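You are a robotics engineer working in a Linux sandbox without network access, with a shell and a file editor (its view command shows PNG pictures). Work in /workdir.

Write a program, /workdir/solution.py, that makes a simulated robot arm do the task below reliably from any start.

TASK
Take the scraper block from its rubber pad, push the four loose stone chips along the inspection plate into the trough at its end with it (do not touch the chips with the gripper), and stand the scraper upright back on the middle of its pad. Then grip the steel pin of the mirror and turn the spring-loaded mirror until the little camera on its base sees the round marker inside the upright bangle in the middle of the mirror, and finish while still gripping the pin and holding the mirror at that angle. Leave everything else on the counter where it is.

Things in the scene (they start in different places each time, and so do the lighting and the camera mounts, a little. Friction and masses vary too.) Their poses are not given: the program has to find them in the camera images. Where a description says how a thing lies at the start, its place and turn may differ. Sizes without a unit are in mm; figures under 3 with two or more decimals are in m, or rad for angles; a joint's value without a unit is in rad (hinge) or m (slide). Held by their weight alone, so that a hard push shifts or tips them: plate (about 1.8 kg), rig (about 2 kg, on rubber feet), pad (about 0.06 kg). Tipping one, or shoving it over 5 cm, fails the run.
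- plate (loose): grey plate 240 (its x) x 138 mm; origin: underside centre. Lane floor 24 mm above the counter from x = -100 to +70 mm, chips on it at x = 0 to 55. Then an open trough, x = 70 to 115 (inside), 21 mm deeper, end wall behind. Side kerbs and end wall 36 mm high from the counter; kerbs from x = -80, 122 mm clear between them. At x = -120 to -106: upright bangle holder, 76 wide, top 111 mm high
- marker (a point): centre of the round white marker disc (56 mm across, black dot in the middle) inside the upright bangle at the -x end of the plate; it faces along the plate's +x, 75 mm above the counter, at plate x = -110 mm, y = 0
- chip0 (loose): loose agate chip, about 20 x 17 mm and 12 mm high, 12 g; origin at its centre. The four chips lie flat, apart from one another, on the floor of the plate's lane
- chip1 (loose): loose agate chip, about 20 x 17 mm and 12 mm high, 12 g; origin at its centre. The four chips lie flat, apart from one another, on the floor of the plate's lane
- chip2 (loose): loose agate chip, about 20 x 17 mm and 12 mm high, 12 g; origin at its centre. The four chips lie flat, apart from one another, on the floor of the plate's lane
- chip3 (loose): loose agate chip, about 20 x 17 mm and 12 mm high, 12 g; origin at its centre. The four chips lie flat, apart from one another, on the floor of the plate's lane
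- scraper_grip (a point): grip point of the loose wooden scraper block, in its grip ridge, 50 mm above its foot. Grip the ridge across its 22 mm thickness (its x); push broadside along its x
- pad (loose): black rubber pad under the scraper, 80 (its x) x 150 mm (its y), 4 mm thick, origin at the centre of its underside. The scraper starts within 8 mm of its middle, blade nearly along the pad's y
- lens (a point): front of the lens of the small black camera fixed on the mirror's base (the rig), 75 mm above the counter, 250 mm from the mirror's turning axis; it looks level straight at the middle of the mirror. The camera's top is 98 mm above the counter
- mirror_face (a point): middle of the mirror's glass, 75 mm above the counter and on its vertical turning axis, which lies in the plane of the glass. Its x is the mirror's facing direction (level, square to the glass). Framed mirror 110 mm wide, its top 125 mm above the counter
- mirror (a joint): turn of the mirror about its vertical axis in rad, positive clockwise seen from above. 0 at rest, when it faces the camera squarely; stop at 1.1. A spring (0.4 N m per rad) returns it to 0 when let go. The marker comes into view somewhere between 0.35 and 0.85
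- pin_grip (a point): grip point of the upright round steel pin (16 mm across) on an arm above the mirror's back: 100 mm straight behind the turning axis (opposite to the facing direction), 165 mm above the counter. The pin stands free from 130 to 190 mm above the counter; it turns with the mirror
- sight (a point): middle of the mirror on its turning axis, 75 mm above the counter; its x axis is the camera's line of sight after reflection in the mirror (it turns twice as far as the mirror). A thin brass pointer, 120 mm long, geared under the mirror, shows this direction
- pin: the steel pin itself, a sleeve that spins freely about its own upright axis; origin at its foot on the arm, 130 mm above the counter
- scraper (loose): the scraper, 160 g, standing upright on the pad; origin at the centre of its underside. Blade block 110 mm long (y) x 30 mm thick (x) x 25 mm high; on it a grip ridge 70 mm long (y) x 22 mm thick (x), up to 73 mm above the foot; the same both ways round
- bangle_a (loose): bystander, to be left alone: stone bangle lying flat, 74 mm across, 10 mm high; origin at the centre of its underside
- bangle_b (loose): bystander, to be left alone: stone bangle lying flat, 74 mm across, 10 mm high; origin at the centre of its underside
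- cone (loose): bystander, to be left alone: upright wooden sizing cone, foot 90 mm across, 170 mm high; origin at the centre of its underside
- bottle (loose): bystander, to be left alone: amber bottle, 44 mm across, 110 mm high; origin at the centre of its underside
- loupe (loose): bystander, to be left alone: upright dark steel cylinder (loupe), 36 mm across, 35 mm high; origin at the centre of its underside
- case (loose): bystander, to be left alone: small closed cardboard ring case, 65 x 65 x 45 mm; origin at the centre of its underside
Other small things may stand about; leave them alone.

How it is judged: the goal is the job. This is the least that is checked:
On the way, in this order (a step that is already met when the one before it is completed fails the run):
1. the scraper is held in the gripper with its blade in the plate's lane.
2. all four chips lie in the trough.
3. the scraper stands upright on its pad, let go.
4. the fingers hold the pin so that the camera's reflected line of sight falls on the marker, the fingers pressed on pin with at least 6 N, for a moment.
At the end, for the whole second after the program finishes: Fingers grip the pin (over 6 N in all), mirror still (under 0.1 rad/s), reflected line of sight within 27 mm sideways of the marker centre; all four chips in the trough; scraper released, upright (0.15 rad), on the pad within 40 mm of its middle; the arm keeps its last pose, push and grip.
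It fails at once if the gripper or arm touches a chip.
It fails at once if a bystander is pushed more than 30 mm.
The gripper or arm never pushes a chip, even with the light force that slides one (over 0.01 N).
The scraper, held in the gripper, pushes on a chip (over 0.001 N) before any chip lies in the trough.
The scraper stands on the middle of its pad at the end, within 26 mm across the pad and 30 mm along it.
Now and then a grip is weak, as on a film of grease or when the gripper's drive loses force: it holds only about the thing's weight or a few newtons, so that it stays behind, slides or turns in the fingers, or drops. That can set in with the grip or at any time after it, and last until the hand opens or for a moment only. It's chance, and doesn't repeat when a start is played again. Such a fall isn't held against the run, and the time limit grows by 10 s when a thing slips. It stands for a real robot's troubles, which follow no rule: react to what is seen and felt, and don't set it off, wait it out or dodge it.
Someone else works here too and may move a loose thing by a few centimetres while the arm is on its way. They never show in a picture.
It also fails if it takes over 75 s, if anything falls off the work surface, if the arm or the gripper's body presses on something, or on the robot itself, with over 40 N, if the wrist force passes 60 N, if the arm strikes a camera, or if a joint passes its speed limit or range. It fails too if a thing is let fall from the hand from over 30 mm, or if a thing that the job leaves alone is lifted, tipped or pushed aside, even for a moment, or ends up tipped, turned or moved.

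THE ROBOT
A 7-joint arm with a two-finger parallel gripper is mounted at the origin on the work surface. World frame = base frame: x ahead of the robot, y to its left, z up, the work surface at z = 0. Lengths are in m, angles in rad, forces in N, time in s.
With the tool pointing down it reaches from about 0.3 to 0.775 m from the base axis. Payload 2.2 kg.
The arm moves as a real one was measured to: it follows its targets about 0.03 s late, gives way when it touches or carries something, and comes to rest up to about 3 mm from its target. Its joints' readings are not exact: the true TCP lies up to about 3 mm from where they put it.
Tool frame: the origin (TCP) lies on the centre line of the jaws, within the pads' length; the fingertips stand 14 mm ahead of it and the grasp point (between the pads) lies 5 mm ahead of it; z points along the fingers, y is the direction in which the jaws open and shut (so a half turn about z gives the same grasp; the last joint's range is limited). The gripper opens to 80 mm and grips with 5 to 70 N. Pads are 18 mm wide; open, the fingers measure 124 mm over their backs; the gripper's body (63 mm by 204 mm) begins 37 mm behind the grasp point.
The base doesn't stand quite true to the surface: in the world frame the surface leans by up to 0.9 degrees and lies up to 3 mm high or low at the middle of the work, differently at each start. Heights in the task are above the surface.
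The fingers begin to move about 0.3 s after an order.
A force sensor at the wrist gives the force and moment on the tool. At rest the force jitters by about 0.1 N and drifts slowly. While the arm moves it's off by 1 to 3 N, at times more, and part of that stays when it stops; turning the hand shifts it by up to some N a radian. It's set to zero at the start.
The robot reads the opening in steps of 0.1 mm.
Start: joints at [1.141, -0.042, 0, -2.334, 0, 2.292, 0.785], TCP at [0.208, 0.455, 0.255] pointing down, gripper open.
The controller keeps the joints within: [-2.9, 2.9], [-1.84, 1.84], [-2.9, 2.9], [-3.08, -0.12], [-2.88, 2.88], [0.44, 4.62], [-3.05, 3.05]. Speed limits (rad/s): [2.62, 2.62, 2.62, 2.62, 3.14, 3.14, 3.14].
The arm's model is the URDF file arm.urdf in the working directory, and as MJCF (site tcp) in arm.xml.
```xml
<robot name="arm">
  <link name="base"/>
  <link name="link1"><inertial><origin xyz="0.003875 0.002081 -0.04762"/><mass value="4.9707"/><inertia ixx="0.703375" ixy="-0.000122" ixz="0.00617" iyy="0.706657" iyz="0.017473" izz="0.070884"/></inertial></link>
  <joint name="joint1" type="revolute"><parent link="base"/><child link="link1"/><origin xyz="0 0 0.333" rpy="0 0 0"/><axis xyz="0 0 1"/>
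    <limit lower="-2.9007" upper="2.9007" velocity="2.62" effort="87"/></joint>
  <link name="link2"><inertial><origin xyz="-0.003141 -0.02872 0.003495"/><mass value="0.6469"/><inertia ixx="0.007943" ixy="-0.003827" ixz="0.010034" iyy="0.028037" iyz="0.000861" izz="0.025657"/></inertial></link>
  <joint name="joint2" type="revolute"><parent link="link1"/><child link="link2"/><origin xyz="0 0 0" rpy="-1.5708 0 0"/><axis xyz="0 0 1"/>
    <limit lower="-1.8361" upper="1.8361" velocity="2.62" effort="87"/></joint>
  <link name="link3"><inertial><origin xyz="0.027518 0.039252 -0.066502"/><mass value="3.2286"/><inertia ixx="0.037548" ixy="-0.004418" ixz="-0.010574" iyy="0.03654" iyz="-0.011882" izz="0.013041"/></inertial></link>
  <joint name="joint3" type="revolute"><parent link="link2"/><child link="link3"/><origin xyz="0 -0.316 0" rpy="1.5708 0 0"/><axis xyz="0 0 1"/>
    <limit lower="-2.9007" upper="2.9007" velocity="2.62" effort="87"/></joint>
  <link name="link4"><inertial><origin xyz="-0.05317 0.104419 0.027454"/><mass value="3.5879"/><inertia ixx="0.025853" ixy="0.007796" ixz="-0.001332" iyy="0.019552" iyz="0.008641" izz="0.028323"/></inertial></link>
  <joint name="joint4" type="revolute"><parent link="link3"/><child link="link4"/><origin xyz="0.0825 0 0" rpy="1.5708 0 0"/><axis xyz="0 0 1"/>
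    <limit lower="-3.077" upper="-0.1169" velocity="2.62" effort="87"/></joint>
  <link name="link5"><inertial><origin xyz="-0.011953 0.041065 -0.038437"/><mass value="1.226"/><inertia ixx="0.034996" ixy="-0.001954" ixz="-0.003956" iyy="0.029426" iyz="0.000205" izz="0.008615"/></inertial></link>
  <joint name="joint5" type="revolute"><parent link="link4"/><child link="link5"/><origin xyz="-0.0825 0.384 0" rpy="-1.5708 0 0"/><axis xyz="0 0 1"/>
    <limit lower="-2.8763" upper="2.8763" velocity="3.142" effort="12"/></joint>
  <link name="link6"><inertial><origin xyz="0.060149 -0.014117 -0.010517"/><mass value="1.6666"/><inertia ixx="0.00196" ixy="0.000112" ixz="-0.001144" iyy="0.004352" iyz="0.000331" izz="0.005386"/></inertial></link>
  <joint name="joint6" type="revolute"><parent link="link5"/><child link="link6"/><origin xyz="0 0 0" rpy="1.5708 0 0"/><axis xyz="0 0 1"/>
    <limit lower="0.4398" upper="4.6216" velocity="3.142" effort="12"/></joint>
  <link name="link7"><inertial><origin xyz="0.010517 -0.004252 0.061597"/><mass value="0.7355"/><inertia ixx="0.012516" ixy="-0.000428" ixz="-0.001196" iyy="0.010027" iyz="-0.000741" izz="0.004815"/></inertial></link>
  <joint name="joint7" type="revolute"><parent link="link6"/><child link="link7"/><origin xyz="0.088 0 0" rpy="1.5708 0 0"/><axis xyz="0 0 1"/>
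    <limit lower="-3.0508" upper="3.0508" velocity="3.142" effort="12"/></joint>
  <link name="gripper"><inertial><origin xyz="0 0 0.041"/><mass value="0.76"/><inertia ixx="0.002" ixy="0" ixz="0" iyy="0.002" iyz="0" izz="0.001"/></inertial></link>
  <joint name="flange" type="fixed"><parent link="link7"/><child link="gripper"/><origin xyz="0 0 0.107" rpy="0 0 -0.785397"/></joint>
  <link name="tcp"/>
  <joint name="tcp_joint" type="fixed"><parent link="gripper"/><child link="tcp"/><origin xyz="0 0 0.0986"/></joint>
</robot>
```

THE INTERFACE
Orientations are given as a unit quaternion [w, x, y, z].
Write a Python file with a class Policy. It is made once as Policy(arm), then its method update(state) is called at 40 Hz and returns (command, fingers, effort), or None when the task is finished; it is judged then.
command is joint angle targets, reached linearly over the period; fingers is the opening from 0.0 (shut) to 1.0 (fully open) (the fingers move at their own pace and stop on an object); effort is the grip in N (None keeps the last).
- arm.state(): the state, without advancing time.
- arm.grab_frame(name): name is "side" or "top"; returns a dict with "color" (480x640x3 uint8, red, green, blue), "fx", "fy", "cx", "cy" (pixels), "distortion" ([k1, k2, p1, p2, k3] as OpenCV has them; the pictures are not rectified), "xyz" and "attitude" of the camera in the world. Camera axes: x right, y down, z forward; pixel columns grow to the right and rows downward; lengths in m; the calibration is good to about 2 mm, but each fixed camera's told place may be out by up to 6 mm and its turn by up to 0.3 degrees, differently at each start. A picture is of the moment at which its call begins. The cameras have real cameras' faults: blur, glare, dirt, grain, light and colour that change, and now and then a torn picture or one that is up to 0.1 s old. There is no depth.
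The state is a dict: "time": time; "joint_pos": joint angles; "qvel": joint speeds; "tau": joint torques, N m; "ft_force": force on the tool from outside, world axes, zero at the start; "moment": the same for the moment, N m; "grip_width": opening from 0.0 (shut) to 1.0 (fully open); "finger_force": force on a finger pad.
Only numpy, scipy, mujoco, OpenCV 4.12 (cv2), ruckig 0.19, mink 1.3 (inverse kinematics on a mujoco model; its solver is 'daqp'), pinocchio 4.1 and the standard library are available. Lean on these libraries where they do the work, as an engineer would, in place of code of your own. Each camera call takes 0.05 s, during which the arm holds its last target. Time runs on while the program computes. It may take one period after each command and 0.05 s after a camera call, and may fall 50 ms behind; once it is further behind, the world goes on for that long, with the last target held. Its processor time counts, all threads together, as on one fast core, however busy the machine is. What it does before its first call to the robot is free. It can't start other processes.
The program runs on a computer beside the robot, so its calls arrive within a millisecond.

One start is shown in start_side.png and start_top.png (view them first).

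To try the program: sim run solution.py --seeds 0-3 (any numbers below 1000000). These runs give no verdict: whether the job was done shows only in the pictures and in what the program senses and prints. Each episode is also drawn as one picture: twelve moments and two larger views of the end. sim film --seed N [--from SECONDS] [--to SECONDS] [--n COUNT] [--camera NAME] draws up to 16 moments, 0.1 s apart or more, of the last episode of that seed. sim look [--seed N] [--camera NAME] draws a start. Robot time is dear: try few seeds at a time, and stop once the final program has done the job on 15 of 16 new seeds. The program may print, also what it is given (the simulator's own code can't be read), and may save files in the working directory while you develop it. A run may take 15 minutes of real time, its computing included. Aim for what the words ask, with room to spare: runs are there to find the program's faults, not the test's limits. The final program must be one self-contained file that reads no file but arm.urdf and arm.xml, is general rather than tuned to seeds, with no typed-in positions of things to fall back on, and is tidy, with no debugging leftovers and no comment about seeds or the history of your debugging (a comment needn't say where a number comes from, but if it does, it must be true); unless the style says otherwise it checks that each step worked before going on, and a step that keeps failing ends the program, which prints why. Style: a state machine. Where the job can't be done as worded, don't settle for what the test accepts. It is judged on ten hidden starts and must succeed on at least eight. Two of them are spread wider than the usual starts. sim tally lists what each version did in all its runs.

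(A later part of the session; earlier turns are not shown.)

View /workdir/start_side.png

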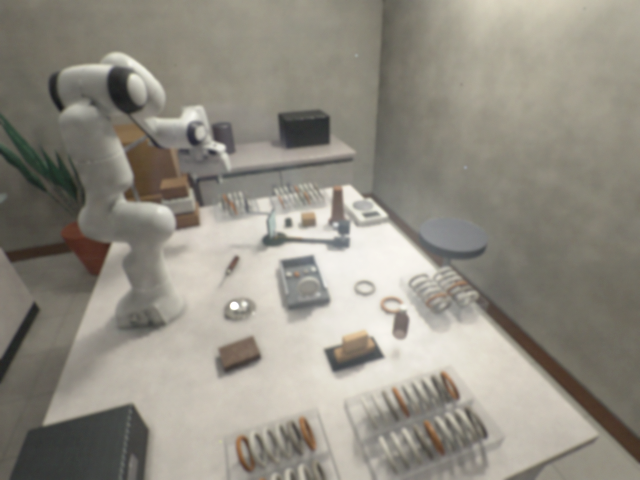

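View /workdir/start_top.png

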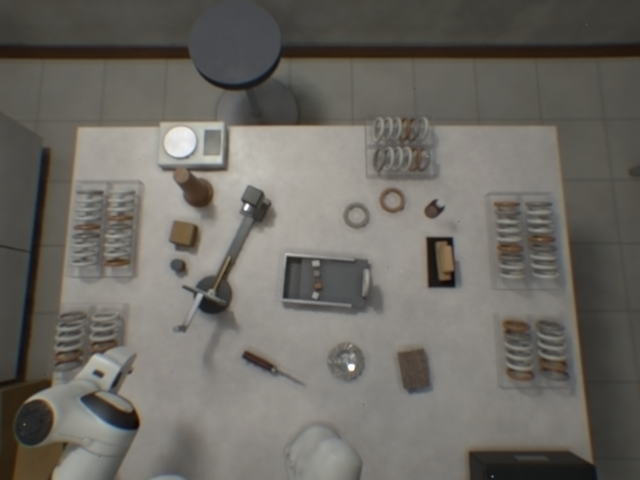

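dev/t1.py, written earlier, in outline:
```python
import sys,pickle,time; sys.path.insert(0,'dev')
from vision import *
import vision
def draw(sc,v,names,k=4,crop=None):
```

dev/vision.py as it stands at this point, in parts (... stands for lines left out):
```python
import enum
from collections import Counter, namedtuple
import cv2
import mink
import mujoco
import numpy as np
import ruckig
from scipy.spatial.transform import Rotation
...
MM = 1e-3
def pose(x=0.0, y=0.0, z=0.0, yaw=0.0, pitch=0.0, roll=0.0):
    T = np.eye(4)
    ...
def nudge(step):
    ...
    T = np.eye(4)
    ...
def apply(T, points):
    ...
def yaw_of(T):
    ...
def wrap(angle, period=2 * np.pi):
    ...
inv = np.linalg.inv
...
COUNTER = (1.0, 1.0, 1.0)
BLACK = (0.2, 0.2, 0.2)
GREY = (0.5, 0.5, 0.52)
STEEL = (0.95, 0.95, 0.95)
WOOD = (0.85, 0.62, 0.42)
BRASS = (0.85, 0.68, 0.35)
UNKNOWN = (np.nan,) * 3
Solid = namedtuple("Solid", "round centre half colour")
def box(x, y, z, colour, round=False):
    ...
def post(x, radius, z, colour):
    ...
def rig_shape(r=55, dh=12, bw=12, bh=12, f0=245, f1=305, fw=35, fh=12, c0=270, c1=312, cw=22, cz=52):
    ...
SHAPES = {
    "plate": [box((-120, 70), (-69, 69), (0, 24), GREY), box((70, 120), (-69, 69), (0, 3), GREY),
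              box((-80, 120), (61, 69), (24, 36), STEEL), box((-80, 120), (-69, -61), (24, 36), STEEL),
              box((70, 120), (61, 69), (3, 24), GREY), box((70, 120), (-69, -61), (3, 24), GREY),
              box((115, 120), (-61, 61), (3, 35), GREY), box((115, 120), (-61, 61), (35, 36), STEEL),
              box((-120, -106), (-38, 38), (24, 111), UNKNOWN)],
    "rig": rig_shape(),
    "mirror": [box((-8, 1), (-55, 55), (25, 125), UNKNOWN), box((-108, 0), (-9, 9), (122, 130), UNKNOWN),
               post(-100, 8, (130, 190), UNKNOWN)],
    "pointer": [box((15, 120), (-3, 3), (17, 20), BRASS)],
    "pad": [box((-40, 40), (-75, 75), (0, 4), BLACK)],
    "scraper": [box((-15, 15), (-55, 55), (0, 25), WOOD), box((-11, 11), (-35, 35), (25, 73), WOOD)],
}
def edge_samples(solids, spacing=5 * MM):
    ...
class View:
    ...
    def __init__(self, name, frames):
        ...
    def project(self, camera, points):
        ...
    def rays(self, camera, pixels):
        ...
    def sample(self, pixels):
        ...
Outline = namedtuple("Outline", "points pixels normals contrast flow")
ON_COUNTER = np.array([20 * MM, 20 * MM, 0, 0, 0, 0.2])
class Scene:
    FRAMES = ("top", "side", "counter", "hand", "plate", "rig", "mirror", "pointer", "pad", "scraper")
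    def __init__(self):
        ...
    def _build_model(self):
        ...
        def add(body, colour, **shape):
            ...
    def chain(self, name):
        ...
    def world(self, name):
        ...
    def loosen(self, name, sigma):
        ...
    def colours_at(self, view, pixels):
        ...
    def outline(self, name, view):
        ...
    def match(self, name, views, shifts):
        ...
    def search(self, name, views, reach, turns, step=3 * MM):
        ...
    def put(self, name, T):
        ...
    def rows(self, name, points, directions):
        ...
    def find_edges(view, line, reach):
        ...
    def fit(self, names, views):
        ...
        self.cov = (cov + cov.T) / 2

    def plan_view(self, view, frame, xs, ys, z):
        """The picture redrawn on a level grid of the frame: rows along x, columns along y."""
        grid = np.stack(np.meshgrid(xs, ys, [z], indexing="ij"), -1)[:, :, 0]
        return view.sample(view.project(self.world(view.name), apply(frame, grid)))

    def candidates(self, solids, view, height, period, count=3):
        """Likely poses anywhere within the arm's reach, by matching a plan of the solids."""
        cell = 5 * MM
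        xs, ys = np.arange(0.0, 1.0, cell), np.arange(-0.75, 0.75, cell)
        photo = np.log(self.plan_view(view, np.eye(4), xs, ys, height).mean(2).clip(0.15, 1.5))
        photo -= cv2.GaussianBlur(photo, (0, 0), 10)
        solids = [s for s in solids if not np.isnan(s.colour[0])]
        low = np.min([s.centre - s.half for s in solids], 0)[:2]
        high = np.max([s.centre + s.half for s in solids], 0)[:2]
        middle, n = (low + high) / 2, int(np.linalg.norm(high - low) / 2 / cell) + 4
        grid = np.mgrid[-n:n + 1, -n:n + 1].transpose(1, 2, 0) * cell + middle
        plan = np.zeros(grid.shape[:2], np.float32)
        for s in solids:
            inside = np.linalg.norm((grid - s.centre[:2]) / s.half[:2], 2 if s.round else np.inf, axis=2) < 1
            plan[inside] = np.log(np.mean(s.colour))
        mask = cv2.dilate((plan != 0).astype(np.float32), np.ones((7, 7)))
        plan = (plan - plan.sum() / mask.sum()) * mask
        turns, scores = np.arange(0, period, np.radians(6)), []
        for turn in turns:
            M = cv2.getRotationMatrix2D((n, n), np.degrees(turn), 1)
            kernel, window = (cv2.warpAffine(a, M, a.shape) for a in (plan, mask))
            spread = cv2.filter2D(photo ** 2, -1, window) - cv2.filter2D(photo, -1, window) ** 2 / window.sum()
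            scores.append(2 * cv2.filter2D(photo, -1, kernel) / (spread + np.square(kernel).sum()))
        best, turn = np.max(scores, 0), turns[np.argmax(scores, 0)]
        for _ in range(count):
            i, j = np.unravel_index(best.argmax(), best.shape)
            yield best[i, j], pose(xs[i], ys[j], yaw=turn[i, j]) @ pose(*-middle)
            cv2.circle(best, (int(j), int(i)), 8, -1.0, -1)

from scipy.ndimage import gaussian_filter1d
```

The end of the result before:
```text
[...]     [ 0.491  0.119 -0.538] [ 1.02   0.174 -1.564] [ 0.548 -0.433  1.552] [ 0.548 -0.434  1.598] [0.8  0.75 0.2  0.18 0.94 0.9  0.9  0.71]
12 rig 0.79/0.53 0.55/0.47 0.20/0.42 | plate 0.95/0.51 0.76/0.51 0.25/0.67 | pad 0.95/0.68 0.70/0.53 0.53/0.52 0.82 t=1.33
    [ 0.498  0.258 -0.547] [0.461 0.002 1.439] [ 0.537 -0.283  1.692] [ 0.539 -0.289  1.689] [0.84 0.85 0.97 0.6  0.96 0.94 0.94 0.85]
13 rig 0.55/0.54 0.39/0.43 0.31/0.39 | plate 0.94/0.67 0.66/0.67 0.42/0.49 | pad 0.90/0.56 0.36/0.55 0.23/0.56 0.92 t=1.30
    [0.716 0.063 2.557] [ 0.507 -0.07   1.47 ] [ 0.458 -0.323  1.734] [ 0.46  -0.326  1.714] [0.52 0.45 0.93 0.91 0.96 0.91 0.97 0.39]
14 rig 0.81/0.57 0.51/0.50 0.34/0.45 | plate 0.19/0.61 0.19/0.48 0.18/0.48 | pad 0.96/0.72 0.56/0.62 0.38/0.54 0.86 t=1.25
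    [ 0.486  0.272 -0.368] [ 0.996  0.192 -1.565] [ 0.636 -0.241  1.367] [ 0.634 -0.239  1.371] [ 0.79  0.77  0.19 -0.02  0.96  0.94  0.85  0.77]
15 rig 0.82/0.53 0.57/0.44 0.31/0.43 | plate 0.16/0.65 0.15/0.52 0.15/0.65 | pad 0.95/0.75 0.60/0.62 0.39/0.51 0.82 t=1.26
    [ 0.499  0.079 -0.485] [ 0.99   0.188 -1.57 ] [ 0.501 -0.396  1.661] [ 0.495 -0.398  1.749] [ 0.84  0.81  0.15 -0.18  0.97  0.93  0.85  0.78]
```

```bash
cd /workdir; python3 - <<'E'
s=open('dev/vision.py').read()
a=s.index('    def candidates'); b=s.index('from scipy.ndimage')
s=s[:a]+'''    def candidates(self, name, view, height, period, count=4):
        """Likely poses anywhere within the arm's reach, by matching the thing's footprint with edges."""
        cell = 5 * MM
        xs, ys = np.arange(0.0, 1.0, cell), np.arange(-0.8, 0.8, cell)
        photo = self.plan_view(view, np.eye(4), xs, ys, height).mean(2)
        solids = [s for s in SHAPES[name] if s.colour in (BLACK, GREY)]
        slope = np.array(np.gradient(cv2.GaussianBlur(photo.clip(0, 1), (0, 0), 1.0)))
        slope /= np.hypot(np.linalg.norm(slope, axis=0), 0.1 * (1 - solids[0].colour[0]))
        # Summed over a footprint, the divergence gives the edge strength around its outline.
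        divergence = np.gradient(slope[0], axis=0) + np.gradient(slope[1], axis=1)
        low = np.min([s.centre - s.half for s in solids], 0)[:2]
        high = np.max([s.centre + s.half for s in solids], 0)[:2]
        middle, n = (low + high) / 2, int(np.linalg.norm(high - low) / 2 / cell) + 2
        grid = np.mgrid[-n:n + 1, -n:n + 1].transpose(1, 2, 0) * cell + middle
        footprint = np.any([np.linalg.norm((grid - s.centre[:2]) / s.half[:2], 2 if s.round else np.inf, axis=2) < 1
                            for s in solids], axis=0).astype(np.float32)
        turns = np.arange(0, period, np.radians(5))
        scores = [cv2.filter2D(divergence, -1, cv2.warpAffine(
            footprint, cv2.getRotationMatrix2D((n, n), np.degrees(turn), 1), footprint.shape)) for turn in turns]
        best, turn = np.max(scores, 0), turns[np.argmax(scores, 0)]
        best[np.abs(np.hypot(xs[:, None], ys) - 0.56) > 0.3] = 0
        for _ in range(count):
            i, j = np.unravel_index(best.argmax(), best.shape)
            yield best[i, j], pose(xs[i], ys[j], yaw=turn[i, j]) @ pose(*-middle)
            cv2.circle(best, (int(j), int(i)), 8, 0.0, -1)

'''+s[b:]
open('dev/vision.py','w').write(s)
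E
OPENBLAS_NUM_THREADS=1 python3 dev/t1.py; OPENBLAS_NUM_THREADS=1 python3 -m cProfile -s tottime dev/t1.py | grep -A18 tottime
```

View /workdir/pics/f4.png

```text
   ncalls  tottime  percall  cumtime  percall filename:lineno(function)
      490    0.035    0.000    0.035    0.000 {built-in method marshal.loads}
    85/82    0.035    0.000    0.037    0.000 {built-in method _imp.create_dynamic}
    85/68    0.035    0.000    0.062    0.001 {built-in method _imp.exec_dynamic}
        3    0.013    0.004    0.013    0.004 {projectPoints}
      490    0.009    0.000    0.045    0.000 <frozen importlib._bootstrap_external>:779(_compile_bytecode)
  696/658    0.007    0.000    0.029    0.000 {built-in method builtins.__build_class__}
        2    0.007    0.004    0.007    0.004 _shape_base_impl.py:676(dstack)
  695/111    0.007    0.000    0.019    0.000 _parser.py:511(_parse)
      244    0.007    0.000    0.007    0.000 {built-in method builtins.eval}
     1310    0.006    0.000    0.024    0.000 <frozen importlib._bootstrap_external>:1621(find_spec)
     2890    0.006    0.000    0.006    0.000 {built-in method posix.stat}
       43    0.006    0.000    0.006    0.000 {built-in method builtins.compile}
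        4    0.005    0.001    0.005    0.001 {Sobel}
 1284/111    0.005    0.000    0.012    0.000 _compiler.py:37(_compile)
61155/59841    0.005    0.000    0.006    0.000 {built-in method builtins.len}
        2    0.005    0.003    0.026    0.013 vision.py:112(__init__)
      898    0.005    0.000    0.005    0.000 {method 'read' of '_io.BufferedReader' objects}
      899    0.005    0.000    0.005    0.000 {built-in method _io.open_code}
Traceback (most recent call last):
  File "/workdir/dev/t1.py", line 35, in <module>
    sc,views=survey(s); I.append(np.hstack([draw(sc,v,['rig','plate','pad','scraper','pointer']) for v in views]))
             ~~~~~~^^^
  File "/workdir/dev/t1.py", line 20, in survey
    for c,T in sc.candidates(SHAPES[n],views[0],h,per):
               ~~~~~~~~~~~~~^^^^^^^^^^^^^^^^^^^^^^^^^^
  File "/workdir/dev/vision.py", line 317, in candidates
    solids = [s for s in SHAPES[name] if s.colour in (BLACK, GREY)]
                         ~~~~~~^^^^^^
TypeError: unhashable type: 'list'
Traceback (most recent call last):
  File "dev/t1.py", line 35, in <module>
    sc,views=survey(s); I.append(np.hstack([draw(sc,v,['rig','plate','pad','scraper','pointer']) for v in views]))
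             ~~~~~~^^^
  File "dev/t1.py", line 20, in survey
    for c,T in sc.candidates(SHAPES[n],views[0],h,per):
               ~~~~~~~~~~~~~^^^^^^^^^^^^^^^^^^^^^^^^^^
  File "/workdir/dev/vision.py", line 317, in candidates
    solids = [s for s in SHAPES[name] if s.colour in (BLACK, GREY)]
                         ~~~~~~^^^^^^
TypeError: unhashable type: 'list'
```

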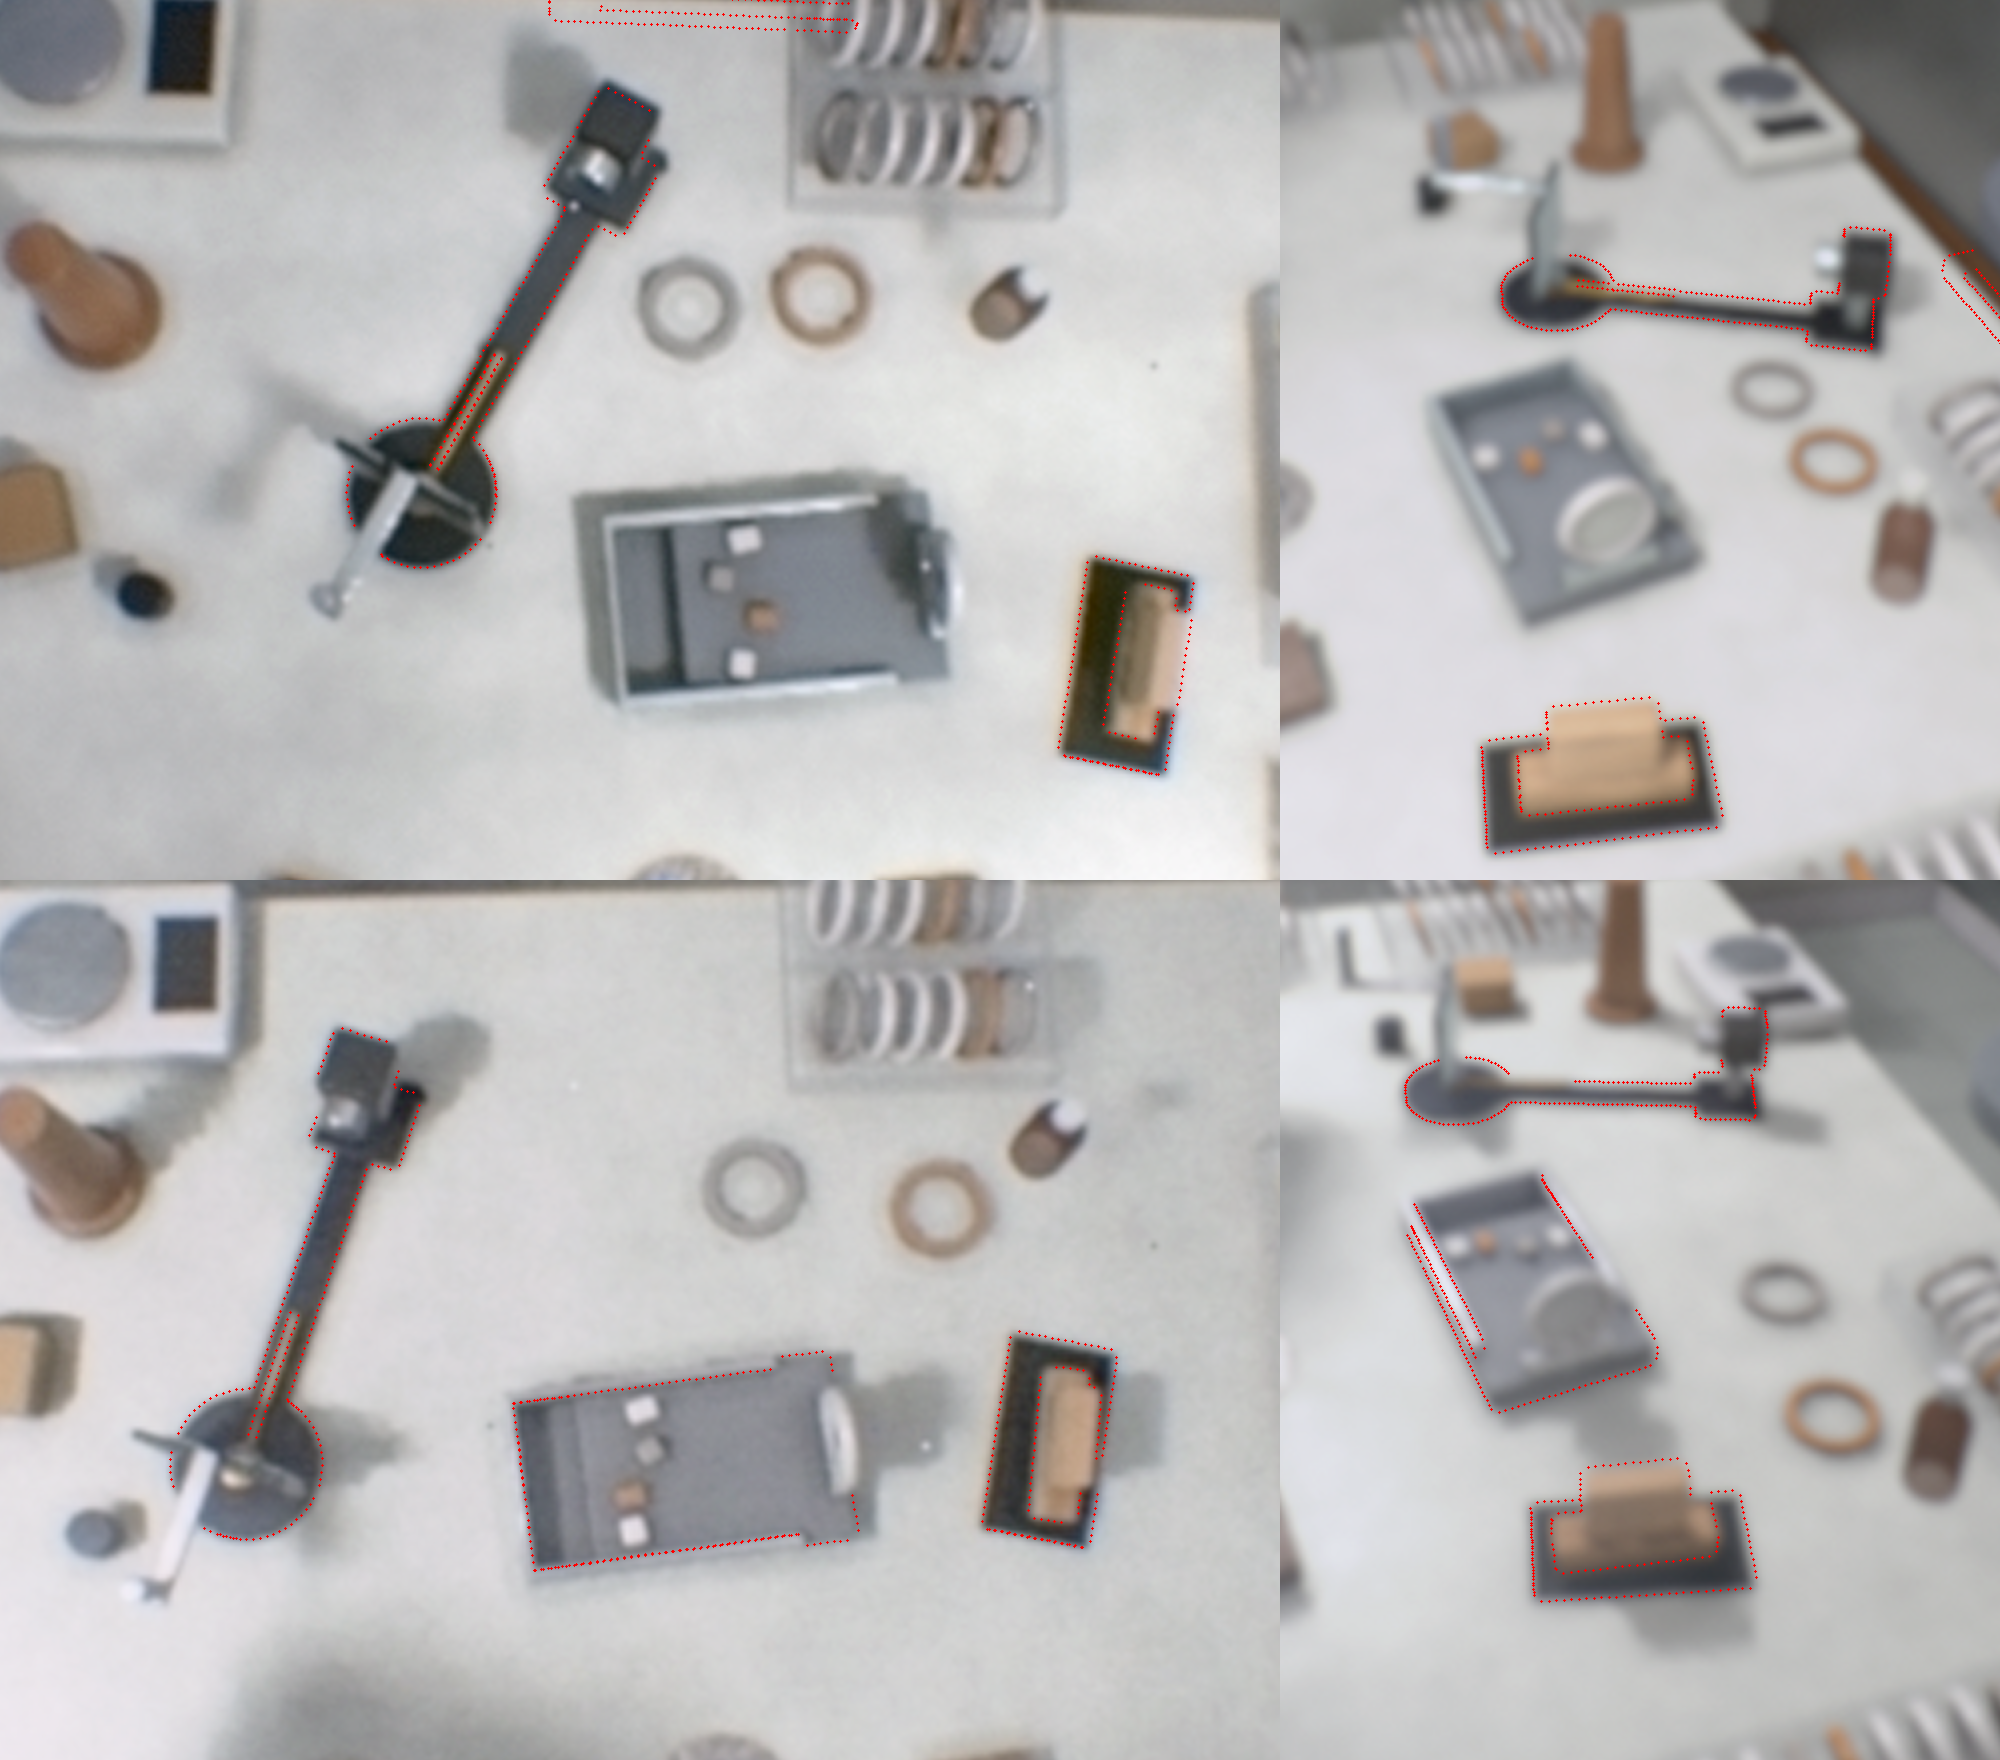

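```bash
cd /workdir; export OPENBLAS_NUM_THREADS=1; sed -i 's/sc.candidates(SHAPES\[n\]/sc.candidates(n/' dev/t1.py;  python3 -m cProfile -s tottime dev/t1.py | head -52
cat > dev/t2.py <<'E'
from t1 import *
P=[];R=[];R2=[];R3=[];R4=[]
for s in range(16):
    sc,v=survey(s,False)
    P.append(sc.plan_view(v[0],sc.world('plate'),np.arange(-.15,.15,.0005),np.arange(-.1,.1,.0005),.03))
    for L,z in((R,.012),(R2,.098),(R3,.13),(R4,.19)):L.append(sc.plan_view(v[0],sc.world('rig'),np.arange(-.15,.35,.0005),np.arange(-.1,.1,.0005),z))
def g(a):
    im=np.ascontiguousarray((a[...,::-1].clip(0,1.2)/1.2*255).astype(np.uint8)); im[::100,::4]=(0,0,255); im[::4,::100]=(0,0,255); im[::20,::20]=(0,255,0);return im
cv2.imwrite('pics/a.png',np.hstack([g(np.mean(L,0)) for L in(R,R2,R3,R4)]+[np.vstack([g(np.mean(P,0)),np.zeros((400,400,3),np.uint8)])]))
cv2.imwrite('pics/b.png',cv2.resize(np.vstack([np.hstack([g(p) for p in P[i:i+8]]) for i in(0,8)]),None,fx=.625,fy=.625,interpolation=cv2.INTER_AREA))
E
python3 dev/t2.py
```

View /workdir/pics/a.png

View /workdir/pics/b.png

```text
0 rig 0.63/108.67 0.50/92.93 0.40/69.58 | plate 0.89/82.84 0.65/82.84 0.53/71.55 | pad 0.94/75.25 0.62/45.33 0.51/47.01 0.98 t=0.80
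    [ 0.549  0.2   -0.381] [ 0.509 -0.12   1.371] [ 0.422 -0.308  1.063] [ 0.428 -0.307  1.009] [0.68 0.81 0.9  0.92 0.94 0.87 0.98 0.64]
1 rig 0.77/127.23 0.55/99.64 0.52/82.59 | plate 0.91/96.96 0.69/96.96 0.19/89.04 | pad 0.91/67.34 0.58/46.28 0.54/46.27 0.94 t=0.78
    [ 0.487  0.284 -0.469] [0.476 0.02  1.75 ] [ 0.552 -0.31   1.803] [ 0.548 -0.313  1.78 ] [0.82 0.74 0.93 0.59 0.95 0.89 0.98 0.61]
2 rig 0.87/128.47 0.63/114.74 0.56/81.16 | plate 0.95/119.98 0.69/119.98 0.20/88.29 | pad 0.93/70.58 0.57/53.49 0.55/49.37 0.98 t=0.76
    [ 0.534  0.207 -0.562] [ 0.48  -0.102  1.394] [ 0.498 -0.31   1.36 ] [ 0.494 -0.311  1.383] [0.84 0.76 0.95 0.66 0.93 0.83 0.98 0.56]
3 rig 0.80/134.59 0.54/91.44 0.42/79.90 | plate 0.18/87.53 0.17/83.89 0.16/86.70 | pad 0.95/74.05 0.63/45.66 0.55/51.68 0.99 t=0.75
    [ 0.49   0.181 -0.531] [-0.014 -0.806  3.02 ] [ 0.577 -0.312  1.54 ] [ 0.576 -0.314  1.643] [ 0.82  0.82  0.18 -0.01  0.92  0.88  0.99  0.53]
4 rig 0.81/134.82 0.54/103.24 0.49/74.06 | plate 0.22/82.38 0.22/85.66 0.18/82.38 | pad 0.98/77.44 0.52/46.73 0.45/44.54 0.96 t=0.78
    [ 0.467  0.191 -0.532] [ 0.158 -0.813 -0.003] [ 0.637 -0.246  1.673] [ 0.633 -0.249  1.662] [ 0.82  0.84  0.19 -0.11  0.97  0.75  0.97  0.46]
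5 rig 0.83/129.01 0.61/112.95 0.54/86.67 | plate 0.92/112.01 0.65/112.01 0.52/78.11 | pad 0.94/74.46 0.66/50.41 0.44/46.72 0.98 t=0.78
    [ 0.499  0.191 -0.565] [ 0.536 -0.074  1.485] [ 0.408 -0.284  1.237] [ 0.4   -0.283  1.312] [0.84 0.71 0.93 0.84 0.95 0.85 0.97 0.55]
6 rig 0.83/130.15 0.61/105.79 0.53/83.98 | plate 0.93/88.16 0.75/88.16 0.19/89.29 | pad 0.93/67.62 0.59/48.11 0.43/46.77 0.87 t=0.81
    [ 0.562  0.201 -0.485] [ 0.498 -0.102  1.52 ] [ 0.565 -0.322  1.943] [ 0.56  -0.329  1.995] [0.84 0.8  0.95 0.66 0.98 0.93 0.98 0.68]
7 rig 0.80/128.31 0.58/91.84 0.36/87.32 | plate 0.31/86.86 0.24/86.86 0.20/95.13 | pad 0.94/73.01 0.60/51.36 0.51/54.78 0.98 t=0.82
    [ 0.498  0.232 -0.35 ] [0.617 0.619 0.003] [ 0.48  -0.371  1.206] [ 0.479 -0.374  1.215] [0.79 0.81 0.24 0.12 0.95 0.87 0.98 0.49]
8 rig 0.85/131.89 0.64/102.99 0.42/80.73 | plate 0.93/88.71 0.83/61.77 0.79/88.71 | pad 0.92/71.55 0.80/62.40 0.44/46.42 0.88 t=0.81
    [ 0.549  0.115 -0.482] [ 0.475 -0.146  1.679] [ 0.435 -0.41   1.395] [ 0.436 -0.415  1.379] [0.86 0.77 0.95 0.55 0.97 0.9  0.87 0.79]
9 rig 0.79/130.14 0.62/114.66 0.60/84.03 | plate 0.86/103.35 0.62/103.35 0.15/82.38 | pad 0.91/64.66 0.71/47.46 0.42/45.91 0.95 t=0.82
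    [ 0.499  0.27  -0.324] [ 0.488 -0.05   1.678] [ 0.503 -0.326  1.351] [ 0.497 -0.329  1.412] [0.85 0.79 0.89 0.73 0.92 0.82 0.94 0.45]
10 rig 0.83/131.16 0.59/102.54 0.54/84.06 | plate 0.91/76.65 0.65/76.65 0.21/87.93 | pad 0.97/77.69 0.55/45.04 0.54/46.15 0.99 t=0.82
    [ 0.465  0.262 -0.343] [ 0.477 -0.024  1.431] [ 0.585 -0.231  1.621] [ 0.58  -0.232  1.712] [0.82 0.87 0.94 0.82 0.97 0.93 0.99 0.73]
11 rig 0.79/132.90 0.55/100.86 0.41/67.81 | plate 0.84/78.39 0.67/78.39 0.11/78.27 | pad 0.90/65.64 0.43/41.90 0.38/44.69 0.88 t=0.82
    [ 0.49   0.114 -0.537] [ 0.458 -0.196  1.392] [ 0.548 -0.432  1.548] [ 0.548 -0.434  1.59 ] [0.82 0.75 0.86 0.81 0.93 0.89 0.88 0.69]
12 rig 0.79/121.68 0.54/93.17 0.47/72.27 | plate 0.97/102.29 0.77/102.29 0.73/79.66 | pad 0.95/69.17 0.70/51.02 0.62/54.49 0.81 t=0.81
    [ 0.498  0.258 -0.547] [0.461 0.003 1.439] [ 0.537 -0.283  1.693] [ 0.54  -0.289  1.689] [0.84 0.85 0.97 0.6  0.96 0.93 0.94 0.85]
13 rig 0.71/114.45 0.56/106.69 0.38/87.38 | plate 0.94/112.26 0.66/112.26 0.24/84.98 | pad 0.89/63.39 0.63/48.42 0.49/47.01 0.91 t=0.78
    [ 0.465  0.218 -0.569] [ 0.506 -0.073  1.472] [ 0.458 -0.323  1.737] [ 0.46  -0.327  1.713] [0.78 0.81 0.95 0.92 0.96 0.91 0.97 0.41]
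14 rig 0.79/130.89 0.52/95.99 0.52/74.29 | plate 0.86/98.64 0.81/98.64 0.19/81.45 | pad 0.96/75.61 0.71/54.27 0.54/56.21 0.86 t=0.76
    [ 0.484  0.267 -0.371] [ 0.476 -0.032  1.716] [ 0.631 -0.245  1.357] [ 0.63  -0.245  1.367] [0.82 0.81 0.84 0.34 0.96 0.94 0.86 0.77]
15 rig 0.84/128.11 0.58/96.40 0.47/85.02 | plate 0.94/92.36 0.81/92.36 0.47/81.86 | pad 0.95/73.66 0.76/53.89 0.60/56.34 0.81 t=0.77
    [ 0.497  0.076 -0.49 ] [ 0.482 -0.183  1.384] [ 0.499 -0.401  1.661] [ 0.492 -0.403  1.752] [0.83 0.83 0.94 0.59 0.97 0.9  0.81 0.7 ]
         2090324 function calls (2019952 primitive calls) in 14.777 seconds

   Ordered by: internal time

   ncalls  tottime  percall  cumtime  percall filename:lineno(function)
     2304    5.926    0.003    5.926    0.003 {filter2D}
     2416    1.531    0.001    1.531    0.001 {built-in method mujoco._functions.mj_multiRay}
     2496    1.269    0.001    1.269    0.001 {projectPoints}
        8    0.785    0.098    0.785    0.098 {imwrite}
     4624    0.555    0.000    0.565    0.000 _methods.py:98(_clip)
       32    0.379    0.012    0.379    0.012 {resize}
     2416    0.373    0.000    0.373    0.000 {undistortPoints}
     2368    0.364    0.000    0.364    0.000 {method 'argmax' of 'numpy.ndarray' objects}
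     2384    0.326    0.000    0.326    0.000 {remap}
    21237    0.326    0.000    0.326    0.000 {method 'reduce' of 'numpy.ufunc' objects}
     8032    0.208    0.000    0.209    0.000 vision.py:30(apply)
     8496    0.134    0.000    0.171    0.000 _index_tricks_impl.py:344(__getitem__)
    18512    0.122    0.000    0.122    0.000 {method 'astype' of 'numpy.ndarray' objects}
      768    0.114    0.000    0.575    0.001 vision.py:265(find_edges)
       32    0.091    0.003    0.092    0.003 _shape_base_impl.py:676(dstack)
```

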